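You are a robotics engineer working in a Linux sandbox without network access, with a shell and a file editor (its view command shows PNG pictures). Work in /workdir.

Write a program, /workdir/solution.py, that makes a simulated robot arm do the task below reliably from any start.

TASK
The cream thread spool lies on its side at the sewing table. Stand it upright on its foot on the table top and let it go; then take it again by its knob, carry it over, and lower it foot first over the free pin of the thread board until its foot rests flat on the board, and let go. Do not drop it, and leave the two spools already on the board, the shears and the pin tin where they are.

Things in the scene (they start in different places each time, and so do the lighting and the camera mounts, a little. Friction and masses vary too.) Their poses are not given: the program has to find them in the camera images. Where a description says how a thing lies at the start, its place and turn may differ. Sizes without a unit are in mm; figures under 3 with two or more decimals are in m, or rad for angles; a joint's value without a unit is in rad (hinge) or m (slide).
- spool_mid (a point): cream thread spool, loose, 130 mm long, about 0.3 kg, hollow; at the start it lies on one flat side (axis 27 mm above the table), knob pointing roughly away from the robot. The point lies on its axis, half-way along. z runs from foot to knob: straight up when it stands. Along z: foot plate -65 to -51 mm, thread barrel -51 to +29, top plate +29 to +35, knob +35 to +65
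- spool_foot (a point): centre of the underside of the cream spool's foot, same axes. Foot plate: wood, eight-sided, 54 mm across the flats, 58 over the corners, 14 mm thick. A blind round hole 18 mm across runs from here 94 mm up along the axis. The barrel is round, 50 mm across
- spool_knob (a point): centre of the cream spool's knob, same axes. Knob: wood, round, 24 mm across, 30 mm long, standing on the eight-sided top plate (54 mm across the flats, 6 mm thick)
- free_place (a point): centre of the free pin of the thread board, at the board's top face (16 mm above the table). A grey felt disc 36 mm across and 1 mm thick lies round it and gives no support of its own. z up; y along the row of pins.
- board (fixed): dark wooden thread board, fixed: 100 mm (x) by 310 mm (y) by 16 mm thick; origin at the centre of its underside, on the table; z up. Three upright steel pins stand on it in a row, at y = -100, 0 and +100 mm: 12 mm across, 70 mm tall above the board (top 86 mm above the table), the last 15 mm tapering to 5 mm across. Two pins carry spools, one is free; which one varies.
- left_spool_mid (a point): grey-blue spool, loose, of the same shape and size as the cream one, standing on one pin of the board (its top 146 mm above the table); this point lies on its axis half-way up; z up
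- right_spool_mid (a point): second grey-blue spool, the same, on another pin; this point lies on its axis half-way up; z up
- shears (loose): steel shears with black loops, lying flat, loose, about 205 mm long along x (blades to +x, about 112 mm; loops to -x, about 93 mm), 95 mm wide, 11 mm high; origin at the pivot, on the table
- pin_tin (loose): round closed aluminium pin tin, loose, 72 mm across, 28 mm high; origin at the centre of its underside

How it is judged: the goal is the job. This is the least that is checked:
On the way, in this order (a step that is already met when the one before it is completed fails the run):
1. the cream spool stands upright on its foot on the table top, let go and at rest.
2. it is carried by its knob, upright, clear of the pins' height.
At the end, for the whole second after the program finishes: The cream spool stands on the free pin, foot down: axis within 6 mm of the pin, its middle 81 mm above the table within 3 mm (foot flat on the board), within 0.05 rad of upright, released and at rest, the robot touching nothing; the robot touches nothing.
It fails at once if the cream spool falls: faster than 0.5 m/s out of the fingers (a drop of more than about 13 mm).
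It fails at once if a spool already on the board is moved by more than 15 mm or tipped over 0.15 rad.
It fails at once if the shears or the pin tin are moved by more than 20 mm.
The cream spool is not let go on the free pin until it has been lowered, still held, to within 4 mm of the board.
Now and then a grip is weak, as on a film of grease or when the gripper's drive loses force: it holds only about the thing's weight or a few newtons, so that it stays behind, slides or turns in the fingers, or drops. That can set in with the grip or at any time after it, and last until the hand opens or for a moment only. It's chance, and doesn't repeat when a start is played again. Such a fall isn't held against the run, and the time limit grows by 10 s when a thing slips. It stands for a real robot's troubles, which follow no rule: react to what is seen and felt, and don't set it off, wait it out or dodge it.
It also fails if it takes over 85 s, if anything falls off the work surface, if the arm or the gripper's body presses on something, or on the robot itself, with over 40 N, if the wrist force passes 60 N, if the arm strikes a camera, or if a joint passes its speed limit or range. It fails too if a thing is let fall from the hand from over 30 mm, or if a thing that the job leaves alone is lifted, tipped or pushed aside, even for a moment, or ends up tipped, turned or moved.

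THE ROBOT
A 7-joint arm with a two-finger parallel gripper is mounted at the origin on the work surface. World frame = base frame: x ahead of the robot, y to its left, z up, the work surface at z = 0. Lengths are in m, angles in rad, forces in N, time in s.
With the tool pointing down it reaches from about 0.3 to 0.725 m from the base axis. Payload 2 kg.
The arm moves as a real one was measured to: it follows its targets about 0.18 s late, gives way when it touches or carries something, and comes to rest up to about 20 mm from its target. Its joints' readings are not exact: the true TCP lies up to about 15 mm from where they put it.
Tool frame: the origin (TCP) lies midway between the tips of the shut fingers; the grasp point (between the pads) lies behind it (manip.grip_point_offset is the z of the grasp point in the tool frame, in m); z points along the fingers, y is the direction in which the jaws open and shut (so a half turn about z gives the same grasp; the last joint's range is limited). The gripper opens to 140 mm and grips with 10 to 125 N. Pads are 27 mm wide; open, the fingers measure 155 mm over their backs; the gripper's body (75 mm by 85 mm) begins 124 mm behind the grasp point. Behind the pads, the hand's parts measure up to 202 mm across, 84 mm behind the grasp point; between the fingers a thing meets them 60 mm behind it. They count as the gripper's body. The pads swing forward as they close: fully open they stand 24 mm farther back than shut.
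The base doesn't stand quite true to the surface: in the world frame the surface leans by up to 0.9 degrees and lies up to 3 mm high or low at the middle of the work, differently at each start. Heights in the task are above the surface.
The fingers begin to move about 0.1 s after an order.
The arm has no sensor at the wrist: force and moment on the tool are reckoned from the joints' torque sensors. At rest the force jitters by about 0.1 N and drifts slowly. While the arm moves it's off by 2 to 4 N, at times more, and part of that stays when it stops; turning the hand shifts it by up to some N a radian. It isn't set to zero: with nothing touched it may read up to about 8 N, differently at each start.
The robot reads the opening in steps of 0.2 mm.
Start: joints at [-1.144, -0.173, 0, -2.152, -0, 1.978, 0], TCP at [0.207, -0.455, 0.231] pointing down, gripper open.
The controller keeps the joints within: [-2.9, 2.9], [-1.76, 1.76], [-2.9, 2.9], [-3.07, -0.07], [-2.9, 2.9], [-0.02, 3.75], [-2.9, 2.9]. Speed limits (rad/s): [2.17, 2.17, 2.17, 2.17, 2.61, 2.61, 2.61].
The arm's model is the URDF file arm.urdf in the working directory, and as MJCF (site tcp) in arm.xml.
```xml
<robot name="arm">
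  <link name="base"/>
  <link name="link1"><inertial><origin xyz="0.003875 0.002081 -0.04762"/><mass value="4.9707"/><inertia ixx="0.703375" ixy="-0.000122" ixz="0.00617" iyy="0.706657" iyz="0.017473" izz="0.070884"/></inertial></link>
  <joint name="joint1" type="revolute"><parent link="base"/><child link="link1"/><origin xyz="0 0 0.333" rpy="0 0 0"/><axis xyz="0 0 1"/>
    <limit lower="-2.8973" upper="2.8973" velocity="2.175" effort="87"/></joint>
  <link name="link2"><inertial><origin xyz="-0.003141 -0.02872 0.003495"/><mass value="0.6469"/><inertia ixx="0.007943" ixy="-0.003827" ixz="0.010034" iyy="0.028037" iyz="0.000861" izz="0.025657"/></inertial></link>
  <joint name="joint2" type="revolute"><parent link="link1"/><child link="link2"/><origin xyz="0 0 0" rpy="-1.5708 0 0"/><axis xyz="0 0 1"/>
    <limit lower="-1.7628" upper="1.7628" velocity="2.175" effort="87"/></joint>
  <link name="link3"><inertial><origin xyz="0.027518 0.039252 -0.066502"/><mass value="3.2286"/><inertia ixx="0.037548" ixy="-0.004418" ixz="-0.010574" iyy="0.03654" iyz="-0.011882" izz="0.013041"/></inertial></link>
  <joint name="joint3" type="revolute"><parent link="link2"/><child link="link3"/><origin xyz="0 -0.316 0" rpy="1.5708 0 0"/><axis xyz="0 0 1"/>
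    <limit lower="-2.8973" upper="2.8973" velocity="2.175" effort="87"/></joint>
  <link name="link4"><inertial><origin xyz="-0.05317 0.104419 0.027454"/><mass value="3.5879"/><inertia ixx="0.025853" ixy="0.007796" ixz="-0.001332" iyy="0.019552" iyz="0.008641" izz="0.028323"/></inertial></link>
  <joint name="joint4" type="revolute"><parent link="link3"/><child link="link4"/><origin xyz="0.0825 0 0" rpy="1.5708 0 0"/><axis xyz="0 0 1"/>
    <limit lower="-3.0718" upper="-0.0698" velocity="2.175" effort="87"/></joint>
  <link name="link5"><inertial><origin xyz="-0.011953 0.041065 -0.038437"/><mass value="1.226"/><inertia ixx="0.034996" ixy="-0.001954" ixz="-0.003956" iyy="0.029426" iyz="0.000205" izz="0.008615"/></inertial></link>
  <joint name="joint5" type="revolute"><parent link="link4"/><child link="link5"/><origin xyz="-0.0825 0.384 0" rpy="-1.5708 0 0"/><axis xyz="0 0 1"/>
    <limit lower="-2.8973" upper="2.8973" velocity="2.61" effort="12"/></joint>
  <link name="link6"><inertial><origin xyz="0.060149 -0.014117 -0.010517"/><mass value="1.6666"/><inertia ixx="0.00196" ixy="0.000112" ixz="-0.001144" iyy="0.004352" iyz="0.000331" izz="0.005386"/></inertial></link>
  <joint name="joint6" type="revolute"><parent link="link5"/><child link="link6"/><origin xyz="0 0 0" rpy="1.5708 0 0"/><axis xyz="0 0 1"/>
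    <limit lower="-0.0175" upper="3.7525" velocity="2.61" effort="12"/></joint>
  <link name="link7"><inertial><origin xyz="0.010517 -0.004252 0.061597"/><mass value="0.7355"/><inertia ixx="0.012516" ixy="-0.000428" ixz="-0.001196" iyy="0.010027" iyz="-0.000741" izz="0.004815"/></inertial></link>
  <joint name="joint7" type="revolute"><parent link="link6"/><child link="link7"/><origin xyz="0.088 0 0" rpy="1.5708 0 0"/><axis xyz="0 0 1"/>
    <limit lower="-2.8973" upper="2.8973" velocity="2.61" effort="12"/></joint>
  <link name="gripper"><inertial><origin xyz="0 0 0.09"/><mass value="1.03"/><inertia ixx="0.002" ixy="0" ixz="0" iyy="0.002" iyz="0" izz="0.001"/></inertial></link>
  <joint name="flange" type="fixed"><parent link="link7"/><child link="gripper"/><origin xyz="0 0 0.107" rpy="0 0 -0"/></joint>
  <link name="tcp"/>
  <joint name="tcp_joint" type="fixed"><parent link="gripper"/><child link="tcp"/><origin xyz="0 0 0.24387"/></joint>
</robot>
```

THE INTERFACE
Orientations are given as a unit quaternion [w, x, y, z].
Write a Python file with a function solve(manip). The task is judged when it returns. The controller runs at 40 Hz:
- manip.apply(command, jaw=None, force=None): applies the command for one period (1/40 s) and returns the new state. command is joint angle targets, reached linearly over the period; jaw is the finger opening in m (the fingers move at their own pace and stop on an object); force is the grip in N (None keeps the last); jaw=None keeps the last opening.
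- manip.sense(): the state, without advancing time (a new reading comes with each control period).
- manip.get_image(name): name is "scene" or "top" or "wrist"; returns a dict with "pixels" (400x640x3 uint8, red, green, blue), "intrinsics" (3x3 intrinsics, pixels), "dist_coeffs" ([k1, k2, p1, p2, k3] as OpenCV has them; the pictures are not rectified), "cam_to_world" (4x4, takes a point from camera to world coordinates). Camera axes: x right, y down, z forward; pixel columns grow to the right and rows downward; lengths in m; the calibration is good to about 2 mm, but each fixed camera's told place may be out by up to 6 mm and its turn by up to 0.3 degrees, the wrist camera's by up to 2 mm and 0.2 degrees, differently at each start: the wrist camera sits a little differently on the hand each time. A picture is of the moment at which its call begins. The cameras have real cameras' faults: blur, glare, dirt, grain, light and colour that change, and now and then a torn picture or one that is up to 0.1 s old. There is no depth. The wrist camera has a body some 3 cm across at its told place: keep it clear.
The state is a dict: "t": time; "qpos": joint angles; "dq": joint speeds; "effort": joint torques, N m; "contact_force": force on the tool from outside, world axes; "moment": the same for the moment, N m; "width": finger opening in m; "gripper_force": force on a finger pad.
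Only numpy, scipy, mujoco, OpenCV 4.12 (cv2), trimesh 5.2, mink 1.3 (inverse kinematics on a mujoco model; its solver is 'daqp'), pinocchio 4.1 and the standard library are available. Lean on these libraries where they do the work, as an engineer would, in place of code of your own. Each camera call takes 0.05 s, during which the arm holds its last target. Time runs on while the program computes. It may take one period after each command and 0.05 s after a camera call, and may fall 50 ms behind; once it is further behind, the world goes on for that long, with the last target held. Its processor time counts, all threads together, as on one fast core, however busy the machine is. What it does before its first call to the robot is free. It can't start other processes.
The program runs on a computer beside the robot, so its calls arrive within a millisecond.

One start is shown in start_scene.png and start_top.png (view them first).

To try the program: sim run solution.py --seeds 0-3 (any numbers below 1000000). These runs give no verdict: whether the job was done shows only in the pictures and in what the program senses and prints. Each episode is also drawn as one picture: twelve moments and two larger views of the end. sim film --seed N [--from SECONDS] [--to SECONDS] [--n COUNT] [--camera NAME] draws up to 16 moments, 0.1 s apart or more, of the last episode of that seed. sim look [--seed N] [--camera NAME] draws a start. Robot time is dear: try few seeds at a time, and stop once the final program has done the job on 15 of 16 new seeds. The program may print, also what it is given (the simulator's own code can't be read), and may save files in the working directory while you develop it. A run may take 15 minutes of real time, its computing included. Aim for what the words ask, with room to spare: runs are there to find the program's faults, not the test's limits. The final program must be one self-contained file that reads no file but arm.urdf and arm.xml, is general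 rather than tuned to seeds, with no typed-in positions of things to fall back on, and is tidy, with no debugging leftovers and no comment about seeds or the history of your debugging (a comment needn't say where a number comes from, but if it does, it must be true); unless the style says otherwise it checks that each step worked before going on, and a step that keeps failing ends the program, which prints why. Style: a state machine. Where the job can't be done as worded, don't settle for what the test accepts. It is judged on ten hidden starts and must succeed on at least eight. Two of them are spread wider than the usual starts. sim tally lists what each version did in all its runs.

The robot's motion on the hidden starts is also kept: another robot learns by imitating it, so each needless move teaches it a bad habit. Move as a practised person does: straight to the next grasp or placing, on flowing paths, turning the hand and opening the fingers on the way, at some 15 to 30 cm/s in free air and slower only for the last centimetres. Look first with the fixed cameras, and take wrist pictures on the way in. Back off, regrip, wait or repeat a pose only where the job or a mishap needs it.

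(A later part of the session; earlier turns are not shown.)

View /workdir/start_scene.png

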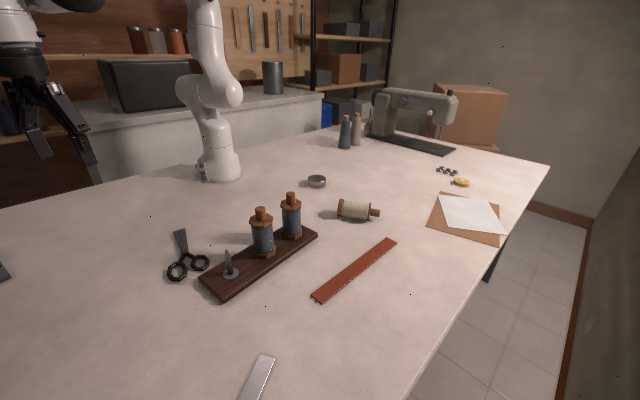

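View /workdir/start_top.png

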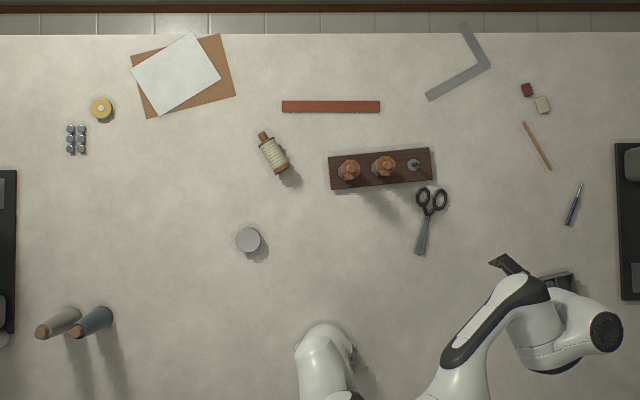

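```bash
cd /workdir; mkdir -p src; cat > src/a_model.py <<'E'
"""Stand the cream spool up, take it again by its knob and set it on the free pin.

The fixed cameras find the things; wrist pictures taken on each way in refine them in the
hand's own frame, which cancels the error of the joint readings. Job is the state machine.
Poses are 4x4 matrices, lengths are in m and angles in rad.
"""
import itertools
from collections import deque, namedtuple

import cv2
import mink
import mujoco
import numpy as np
from scipy.ndimage import gaussian_filter1d
from scipy.spatial.transform import Rotation

DT = 1 / 40
X, Y, Z = np.eye(3)

# Parts as (material, radius, from z, to z, sides); 0 sides means round.
SPOOL_PARTS = [("wood", 0.027, -0.065, -0.051, 8), ("cream", 0.025, -0.051, 0.029, 0),
               ("wood", 0.027, 0.029, 0.035, 8), ("wood", 0.012, 0.035, 0.065, 0)]
FELT = ("felt", 0.018, 0.016, 0.017, 0)
PIN = ("steel", 0.006, 0.016, 0.086, 0)
SPOOL_HALF, LYING_HEIGHT, BARREL_WIDTH, KNOB_WIDTH = 0.065, 0.027, 0.050, 0.024
BOARD_HALF = np.array([0.050, 0.155, 0.008])
BOARD_TOP, PIN_TOP, NEIGHBOUR_TOP, TIN_TOP = 0.016, 0.086, 0.146, 0.028
PIN_Y = (-0.1, 0.0, 0.1)

# Rough colours relative to the table's; only the direction of their differences is used.
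COLOURS = {"table": (0.9, 0.9, 0.9), "wood": (0.68, 0.42, 0.27), "cream": (0.95, 0.90, 0.74),
           "blue": (0.40, 0.44, 0.50), "board": (0.33, 0.21, 0.17), "felt": (0.60, 0.62, 0.65)}


class GiveUp(Exception):
    """The job cannot go on; the message says why."""


# ---------------------------------------------------------------- geometry

def pose(position=(0, 0, 0), rotvec=(0, 0, 0)):
    T = np.eye(4)
    T[:3, :3] = cv2.Rodrigues(np.array(rotvec, float))[0]
    T[:3, 3] = position
    return T


def inv(T):
    return np.linalg.inv(T)


def shifted(T, offset):
    return pose(offset) @ T


def transform(T, points):
    return points @ T[:3, :3].T + T[:3, 3]


def unit(v):
    return v / np.maximum(np.linalg.norm(v, axis=-1, keepdims=True), 1e-9)


def minus(A, B):
    """Shift and turn (about its own origin, in world axes) that take B to A."""
    return np.r_[A[:3, 3] - B[:3, 3], Rotation.from_matrix(A[:3, :3] @ B[:3, :3].T).as_rotvec()]


def plus(T, step):
    """Inverse of minus."""
    moved = pose(T[:3, 3] + step[:3], step[3:])
    moved[:3, :3] = moved[:3, :3] @ T[:3, :3]
    return moved


def heading(v):
    return np.arctan2(v[1], v[0])


def lean(spool):
    """Angle between the spool's axis and the vertical."""
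    return np.arccos(np.clip(spool[2, 2], -1, 1))


def lying(x, y, yaw):
    """Spool on its side with the knob towards yaw; its x axis points down."""
    return pose((x, y, LYING_HEIGHT), yaw * Z) @ pose(rotvec=np.pi / 2 * Y)


def standing(x, y, yaw):
    return pose((x, y, SPOOL_HALF), yaw * Z)


def ring(radius, count, phase=0.0):
    angle = phase + np.arange(count) * 2 * np.pi / count
    return radius * np.c_[np.cos(angle), np.sin(angle), np.zeros(count)]


def corners(radius, sides):
    return ring(radius / np.cos(np.pi / sides), sides, np.pi / sides)


# ---------------------------------------------------------------- world model

class World:
    """MuJoCo model of the robot and the known things, for lines of sight and clearances."""

    ARM_CAPSULES = [("link1", (0, 0, -0.26, 0, 0, 0), 0.085), ("link3", (0, 0, -0.25, 0, 0, -0.03), 0.07),
                    ("link4", (0, 0, -0.05, 0, 0, 0.05), 0.065), ("link5", (0, 0, -0.26, 0, 0.05, -0.03), 0.06),
                    ("link6", (0, 0, -0.075, 0, 0, 0.005), 0.055), ("link7", (0, 0, -0.04, 0, 0, 0.07), 0.05)]

    def __init__(self, camera_in_tool):
        spec = mujoco.MjSpec.from_file("arm.xml")
        kind = mujoco.mjtGeom
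        count = itertools.count()

        def add(body, group, material, **shape):
            body.add_geom(name=f"{group} {material} {next(count)}", **shape)

        def add_part(body, group, part):
            material, radius, low, high, sides = part
            if sides:
                rim = corners(radius, sides)
                mesh = spec.add_mesh(name=f"plate{next(count)}",
                                     uservert=np.r_[rim + low * Z, rim + high * Z].ravel())
                add(body, group, material, type=kind.mjGEOM_MESH, meshname=mesh.name)
            else:
                add(body, group, material, type=kind.mjGEOM_CYLINDER,
                    size=(radius, (high - low) / 2, 0), pos=(low + high) / 2 * Z)

        def loose(name):
            return spec.worldbody.add_body(name=name, mocap=True)

        for link, ends, radius in self.ARM_CAPSULES:
            add(spec.body(link), link, "robot", type=kind.mjGEOM_CAPSULE, fromto=ends, size=(radius, 0, 0))
        hand, tcp = spec.body("gripper"), spec.site("tcp").pos
        add(hand, "palm", "robot", type=kind.mjGEOM_CYLINDER, size=(0.042, 0.051, 0), pos=0.051 * Z)
        add(hand, "camera", "robot", type=kind.mjGEOM_SPHERE, size=(0.022, 0, 0),
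            pos=tcp + camera_in_tool[:3, 3], group=1)
        for side in "lr":
            add(loose("pad" + side), "pad", "robot", type=kind.mjGEOM_BOX,
                size=(0.0135, 0.006, 0.034), pos=(0, 0.006, -0.034))
            add(loose("link" + side), "linkage", "robot", type=kind.mjGEOM_BOX,
                size=(0.019, 0.019, 0.058), pos=(0, 0.012, 0.052))
        for name, thread in (("spool", "cream"), ("other0", "blue"), ("other1", "blue")):
            body = loose(name)
            for material, *shape in SPOOL_PARTS:
                add_part(body, name, (material.replace("cream", thread), *shape))
        add(loose("board"), "board", "board", type=kind.mjGEOM_BOX, size=BOARD_HALF, pos=BOARD_HALF[2] * Z)
        pin = loose("pin")
        add_part(pin, "felt", FELT)
        add_part(pin, "pin", PIN)

        self.model = spec.compile()
        self.data = mujoco.MjData(self.model)
        self.data.mocap_pos[:] = -10 * Z
        self.names = [self.model.geom(i).name.split() for i in range(self.model.ngeom)]
        # The extra last row serves rays that hit nothing (geom -1).
        self.colours = np.array([COLOURS.get(n[1], [np.nan] * 3) for n in self.names] + [COLOURS["table"]])

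    def geoms(self, *groups):
        return [i for i, name in enumerate(self.names) if name[0] in groups]

    def put(self, name, T):
        index = self.model.body(name).mocapid[0]
        self.data.mocap_pos[index] = T[:3, 3]
        mujoco.mju_mat2Quat(self.data.mocap_quat[index], T[:3, :3].ravel())

    def put_board(self, board, free):
        self.put("board", board)
        self.put("pin", board @ pose(PIN_Y[free] * Y))
        for i, y in enumerate(np.delete(PIN_Y, free)):
            self.put(f"other{i}", board @ pose((0, y, BOARD_TOP + SPOOL_HALF)))

    def put_robot(self, q, width):
        self.data.qpos[:] = q
        self.update()
        tool = pose(self.data.site_xpos[0])
        tool[:3, :3] = self.data.site_xmat[0].reshape(3, 3)
        for side, turn in zip("lr", (0, np.pi)):
            frame = tool @ pose(rotvec=turn * Z)
            self.put("pad" + side, frame @ pose((0, width / 2, -pad_setback(width))))
            self.put("link" + side, frame @ pose((0, 0.013, -0.175), -finger_swing(width) * X))

    def update(self):
        mujoco.mj_kinematics(self.model, self.data)

    def cast(self, origin, directions):
        """First geom that each ray meets (-1 for none) and its distance."""
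        n = len(directions)
        geom, distance = np.empty(n, np.int32), np.empty(n)
        mujoco.mj_multiRay(m=self.model, d=self.data, pnt=origin.copy(), vec=unit(directions).ravel(),
                           geomgroup=np.array([1, 0, 0, 0, 0, 0], np.uint8), flg_static=1, bodyexclude=-1,
                           geomid=geom, dist=distance, normal=None, nray=n, cutoff=5.0)
        return geom, np.where(geom < 0, np.inf, distance)


def finger_swing(width):
    """Angle of the fingers' parallel links, modelled as 100 mm long."""
    return np.arcsin((width / 2 - 0.005) / 0.1)


def pad_setback(width):
    return 0.1 * (1 - np.cos(finger_swing(width)))


E
cat > src/b_vision.py <<'E'
# ---------------------------------------------------------------- vision

CELL = 0.004
GRID = np.stack(np.meshgrid(np.arange(0.12, 0.92, CELL), np.arange(-0.72, 0.72, CELL), [0.0],
                            indexing="ij"), -1)[:, :, 0]
Fit = namedtuple("Fit", "pose quality")


class Picture:
    """A calibrated picture with its colours scaled so that the table is white."""

    def __init__(self, shot):
        self.K, self.distortion = np.array(shot["intrinsics"]), np.array(shot["dist_coeffs"])
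        self.pose = np.array(shot["cam_to_world"])
        self.origin = self.pose[:3, 3]
        self.rgb = cv2.GaussianBlur(shot["pixels"].astype(np.float32), (3, 3), 0.6)
        pixels = self.project(GRID[::5, ::5].reshape(-1, 3))
        table = self.sample(self.rgb, pixels)[self.contains(pixels)]
        if len(table) < 20:
            table = self.rgb[::8, ::8].reshape(-1, 3)
        bright = table[table[:, 1] >= 0.6 * np.percentile(table[:, 1], 90)]
        self.rgb = cv2.transform(self.rgb, np.diag(1 / np.maximum(np.median(bright, axis=0), 1)))

    def project(self, points):
        p = (points - self.origin) @ self.pose[:3, :3]
        xy = p[..., :2] / np.maximum(p[..., 2:], 1e-3)
        r2 = np.minimum(xy[..., :1] ** 2 + xy[..., 1:] ** 2, 9)
        xy *= 1 + r2 * (self.distortion[0] + r2 * self.distortion[1])
        return xy * self.K.diagonal()[:2] + self.K[:2, 2]

    def contains(self, pixels, border=0):
        return np.all((pixels >= border) & (pixels < np.array(self.rgb.shape[1::-1]) - 1 - border), axis=-1)

    @staticmethod
    def sample(image, pixels):
        rows = pixels.reshape(len(pixels), -1, 2).astype(np.float32)
        values = cv2.remap(image, rows, None, cv2.INTER_LINEAR, borderMode=cv2.BORDER_REPLICATE)
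        return values.reshape(pixels.shape[:-1] + image.shape[2:])

    def colour_at(self, points):
        return self.sample(self.rgb, self.project(points))


def woodness(rgb):
    """0 for grey, rising to 1 for the spools' reddish wood."""
    r, g, b = np.moveaxis(rgb, -1, 0)
    return np.clip(((r - g) / (r + g + 0.1) - 0.035) / 0.09, 0, 1)


def creamness(rgb):
    """0 for grey or wood, rising to 1 for the cream thread."""
    r, g, b = np.moveaxis(rgb, -1, 0)
    return np.clip(((g - b) / (g + b + 0.1) - 0.01) / 0.05, 0, 1) * (1 - woodness(rgb)) * np.clip(g / 0.4, 0, 1)


def polygon_edges(vertices, spacing):
    """Points along a closed polygon, as rows of position and tangent."""
    rows = []
    for a, b in zip(vertices, np.roll(vertices, -1, axis=0)):
        count = max(2, round(np.linalg.norm(b - a) / spacing))
        rows += [np.r_[a + (b - a) * s, unit(b - a)] for s in (np.arange(count) + 0.7) / (count + 0.4)]
    return np.array(rows)


def rim_edges(radius, centre, sides):
    if sides:
        return polygon_edges(corners(radius, sides) + centre, 0.005)
    count = round(radius / 0.0007)
    return np.c_[ring(radius, count) + centre, ring(1, count, np.pi / 2)]


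class SpoolShape:
    RIMS = np.vstack([rim_edges(radius, z * Z, sides)
                      for _, radius, low, high, sides in SPOOL_PARTS for z in (low, high)])

    def put(self, world, T):
        world.put("spool", T)

    def edges(self, eye):
        """The rims, and the outlines of the round parts as seen from eye (spool frame)."""
        rows = [self.RIMS]
        for _, radius, low, high, sides in SPOOL_PARTS:
            if not sides:
                spread = np.arccos(radius / max(np.hypot(*eye[:2]), radius))
                z = np.arange(low + 0.004, high - 0.002, 0.005)
                for angle in heading(eye) + spread * np.array([-1, 1]):
                    rows.append(np.c_[ring(radius, 1, angle) + np.outer(z, Z), np.tile(Z, (len(z), 1))])
        return np.vstack(rows)


class BoardShape:
    def __init__(self, free):
        self.free = free
        outline = BOARD_HALF * [(1, 1, 0), (-1, 1, 0), (-1, -1, 0), (1, -1, 0)]
        felt = rim_edges(FELT[1], PIN_Y[free] * Y + FELT[3] * Z, 0)
        self.rows = np.vstack([polygon_edges(outline + z * Z, 0.008) for z in (0, BOARD_TOP)] + [felt])

    def put(self, world, T):
        world.put_board(T, self.free)

    def edges(self, eye):
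        return self.rows


def match_edges(world, picture, shape, T, reach):
    """Seek each visible edge of the shape up to reach pixels either side of where it should be.

    Returns the offsets (pixels), their Jacobian and each match's weight. The Jacobian's columns
    are a shift and turn in the shape's frame, and the spread of bright areas into dark ones.
    """
    rows = shape.edges(transform(inv(T), picture.origin))
    points, tangents = transform(T, rows[:, :3]), rows[:, 3:] @ T[:3, :3].T
    rays = points - picture.origin
    depth = np.linalg.norm(rays, axis=1)
    aside = unit(np.cross(rays, tangents)) * (1.2 * depth / picture.K[0, 0])[:, None]
    geom, distance = world.cast(picture.origin, np.vstack([rays, rays + aside, rays - aside]))
    _, ahead, behind = np.split(world.colours[geom], 3)
    contrast = np.nan_to_num(ahead - behind)
    pixels = picture.project(points)
    keep = contrast.any(axis=1) & (distance[:len(rays)] > depth - 0.001) & picture.contains(pixels, reach + 2)
    if keep.sum() < 12:
        return np.zeros(0), np.zeros((0, 7)), np.zeros(0)
    points, tangents, aside, contrast, pixels = (a[keep] for a in (points, tangents, aside, contrast, pixels))

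    step = 1e-4
    normals = unit(picture.project(points + step * tangents) - pixels)[:, ::-1] * (1, -1)
    normals *= np.sign(np.sum(normals * (picture.project(points + aside) - pixels), axis=1))[:, None]
    by_shift = np.einsum("nki,ni->nk", picture.project(points[:, None] + step * T[:3, :3].T) - pixels[:, None],
                         normals) / step
    brighter = contrast.mean(axis=1, keepdims=True)
    jacobian = np.c_[by_shift, np.cross(rows[keep, :3], by_shift), np.tanh(5 * brighter)]

    # Brightness counts for little, so that shadows are not taken for edges.
    probe = unit(contrast - 0.88 * brighter)
    along = np.arange(-reach - 2, reach + 2.1, 0.5)
    colours = picture.sample(picture.rgb, pixels[:, None] + along[:, None] * normals[:, None])
    slope = 2 * gaussian_filter1d(np.einsum("nkc,nc->nk", colours, probe), 1.2, order=1, mode="nearest")
    best = 3 + np.argmax((slope * np.exp(-0.3 * (along / reach) ** 2))[:, 3:-3], axis=1)
    left, peak, right = (slope[np.arange(len(best)), best + k] for k in (-1, 0, 1))
    offsets = along[best] + 0.5 * np.clip((right - left) / np.maximum(2 * (2 * peak - left - right), 1e-6), -1, 1)
    strength = peak / np.maximum(np.sum(probe * contrast, axis=1), 0.1)
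    return offsets, jacobian, np.clip((strength - 0.02) / 0.08, 0, 1)


def fit(world, pictures, shape, guess, sigma, reaches=(8, 4, 2)):
    """Refine a pose on the pictures' edges; sigma is the guess's uncertainty in its own axes.

    The quality is the share of the visible edges that were found where they should be.
    """
    sigma = np.r_[sigma, 0.3]
    state = np.zeros(7)
    for reach in reaches:
        T = guess @ pose(state[:3], state[3:6])
        shape.put(world, T)
        world.update()
        matches = [match_edges(world, picture, shape, T, reach) for picture in pictures]
        offsets, J, weight = (np.concatenate(part) for part in zip(*matches))
        if len(offsets) < 20:
            return Fit(guess, 0.0)
        offsets = offsets + J[:, :6] @ state[:6]
        for scale in reach * np.array([0.8, 0.5, 0.3, 0.25]):
            robust = weight / (1 + ((offsets - J @ state) / scale) ** 2)
            state = np.linalg.solve((J.T * robust) @ J + np.diag(sigma ** -2), (J.T * robust) @ offsets)
    found = (np.abs(offsets - J @ state) < 1.0) & (weight > 0.3)
    return Fit(guess @ pose(state[:3], state[3:6]), found.mean())


def spool_scores(picture, poses):
    """How well the picture's colours agree with the cream spool at each pose (at most 1)."""
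    centre, axis = poses[:, :3, 3], poses[:, :3, 2]
    side = unit(np.cross(axis, picture.origin - centre))
    frame = np.stack([np.cross(side, axis), side, axis], axis=1)

    def colours(spots):
        return picture.colour_at(centre[:, None] + np.array(spots) / 1000 @ frame)

    # Spots in mm: towards the camera, sideways, along the axis.
    foot = woodness(colours([(27, 0, -58), (20, 19, -58), (20, -19, -58)])).mean(axis=1)
    head = woodness(colours([(20, 19, 33), (20, -19, 33), (12, 0, 44), (12, 0, 58)])).mean(axis=1)
    thread = creamness(colours([(21, y, z) for y in (-14, 14) for z in (-40, -12, 16)])).mean(axis=1)
    around = colours([(0, y, z) for y in (-40, 40) for z in (-58, -11, 40)])
    return np.cbrt(foot * head * thread) - 0.7 * np.mean(woodness(around) + 0.5 * creamness(around), axis=1)


def best_spool(world, pictures, poses, sigma, tries=3):
    """Fit the spool from the few distinct poses whose colours agree best with the first picture."""
    scores = spool_scores(pictures[0], poses)
    best = Fit(poses[0], 0.0)
    for _ in range(tries):
        guess = poses[np.argmax(scores)]
        if scores.max() < 0.15:
            break
        result = fit(world, pictures, SpoolShape(), guess, sigma, (5, 3, 2, 2))
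        if result.quality > best.quality and spool_scores(pictures[0], result.pose[None])[0] > 0.15:
            best = result
        scores[(np.linalg.norm(poses[:, :3, 3] - guess[:3, 3], axis=1) < 0.02)
               & (poses[:, :3, 2] @ guess[:3, 2] > 0.95)] = -1
    return best


def find_spool(world, pictures, upright):
    """Search the table for the spool, lying or standing."""
    picture = pictures[0]
    places = GRID[::2, ::2] + (SPOOL_HALF if upright else LYING_HEIGHT) * Z
    pixels = picture.project(places)
    colours = picture.sample(picture.rgb, pixels)
    wood = woodness(colours)
    promise = cv2.blur(creamness(colours) + upright * wood, (3, 3)) * cv2.dilate(wood, np.ones((13, 13)))
    promise *= picture.contains(pixels) * (1 - cv2.blur(np.maximum(wood, creamness(colours)), (21, 21)))
    places = places.reshape(-1, 3)[np.argsort(-promise.ravel())[:3000 if upright else 250]]
    turns = [standing(0, 0, 0)] if upright else [lying(0, 0, yaw) for yaw in np.radians(range(0, 360, 15))]
    poses = np.tile(turns, (len(places), 1, 1))
    poses[:, :3, 3] = np.repeat(places, len(turns), axis=0)
    return best_spool(world, pictures, poses, STANDING_SIGMA if upright else LYING_SIGMA)


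LYING_SIGMA = (0.008, 0.02, 0.02, 0.2, 0.015, 0.015)
STANDING_SIGMA = (0.02, 0.02, 0.008, 0.015, 0.015, 0.3)
BOARD_SIGMA = (0.02, 0.02, 0.008, 0.015, 0.015, 0.1)


def find_board(world, top, scene):
    """The board's fit and the index of its free pin."""
    shade = cv2.pyrDown(np.log(top.colour_at(GRID + BOARD_TOP * Z)[..., 2] + 0.1))
    u, v = np.mgrid[-23:24, -23:24] * 2 * CELL
    candidates = []
    for yaw in np.radians(range(-90, 90, 5)):
        outside = np.maximum(np.abs(u * np.cos(yaw) + v * np.sin(yaw)) - BOARD_HALF[0],
                             np.abs(v * np.cos(yaw) - u * np.sin(yaw)) - BOARD_HALF[1])
        rim, surround = (-0.02 < outside) & (outside < 0), (0 < outside) & (outside < 0.02)
        score = cv2.filter2D(shade, -1, surround / surround.sum() - rim / rim.sum())
        i, j = np.unravel_index(np.argmax(score), score.shape)
        candidates.append((score[i, j], pose(GRID[2 * i, 2 * j], yaw * Z)))
    guess = max(candidates, key=lambda candidate: candidate[0])[1]

    # A taken pin shows wood at its foot and at its top plate, the free one at neither.
    spots = np.vstack([ring(0.013, 12) + BOARD_TOP * Z, ring(0.018, 12) + (BOARD_TOP + 0.1) * Z])
    redness = [np.mean(top.colour_at(transform(guess, spots + y * Y)) @ (1, 0, -1)) for y in PIN_Y]
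    free = int(np.argmin(redness))
    return fit(world, [top, scene], BoardShape(free), guess, BOARD_SIGMA, (6, 4, 3, 3)), free


def free_room(top, spool):
    """For each cell of GRID, the distance to anything but bare table and the lying spool."""
    colours = cv2.GaussianBlur(top.colour_at(GRID + 0.01 * Z), (0, 0), 1.0)
    shade = np.log(colours.mean(axis=2) + 0.05)
    slope = np.hypot(*np.gradient(shade))
    taken = (slope > max(0.02, 4.5 * np.median(slope))) | (woodness(colours) > 0.5)
    local = transform(inv(spool), GRID + spool[2, 3] * Z)
    taken &= (np.hypot(local[..., 0], local[..., 1]) > 0.042) | (np.abs(local[..., 2]) > 0.078)
    return CELL * cv2.distanceTransform((~taken).astype(np.uint8), cv2.DIST_L2, 5)


E
cat > t1.py <<'E'
exec(open('src/a_model.py').read()+open('src/b_vision.py').read())
import pickle,time,glob
cv2.setNumThreads(1)
np.set_printoptions(precision=4,suppress=True)
def draw(img,pic,shape,T,k,col):
    rows=shape.edges(transform(inv(T),pic.origin)); p=transform(T,rows[:,:3])
    shape.put(w,T);w.update()
    g,d=w.cast(pic.origin,p-pic.origin); v=d>np.linalg.norm(p-pic.origin,axis=1)-.001
    for u in pic.project(p[v]): cv2.circle(img,tuple(int(a) for a in (u+.5)*k),1,col,-1)
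w=World(pose((-.066,.0086,-.2235)))
if __name__=='__main__':
  out=[]
  for f in sorted(glob.glob('data/st_*')):
    s,ims=pickle.load(open(f,'rb')); w.put_robot(s['qpos'],s['width']); w.put('spool',pose(-9*Z))
    t=time.time(); top,scene=Picture(ims['top']),Picture(ims['scene']); t1=time.time()
    b,free=find_board(w,top,scene); t2=time.time()
    sp=find_spool(w,[top],False); t3=time.time()
    sp2=find_spool(w,[scene],False); su=find_spool(w,[top],True)
    print(f,b.pose[:3,3],round(b.quality,2),free,sp.pose[:3,3],round(sp.quality,2),sp2.pose[:3,3],round(sp2.quality,2),round(su.quality,2),np.round([t1-t,t2-t1,t3-t2],3))
    row=[]
    for n,p,a in (('top',top,100),('scene',scene,150)):
        im=cv2.resize(ims[n]['pixels'][...,::-1],None,fx=2,fy=2)
        draw(im,p,BoardShape(free),b.pose,2,(0,255,0));draw(im,p,SpoolShape(),sp.pose,2,(255,0,0))
        row.append(im[2*a:2*a+340,300:960])
    room=free_room(top,sp.pose); r=cv2.resize(np.clip(room*2500+60*(room>0),0,255).astype(np.uint8)[::-1,::-1],(612,340))
    out.append(np.hstack(row+[np.dstack([r]*3)]))
  cv2.imwrite('m.png',np.vstack([out[i] for i in (0,2,3,9,10)]))
E
python -c "import mujoco;print(mujoco.__version__)"; python t1.py
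```

View /workdir/m.png

```text
3.10.0
Traceback (most recent call last):
  File "/workdir/t1.py", line 10, in <module>
    w=World(pose((-.066,.0086,-.2235)))
  File "<string>", line 138, in __init__
TypeError: World.__init__.<locals>.add() got multiple values for argument 'group'
```

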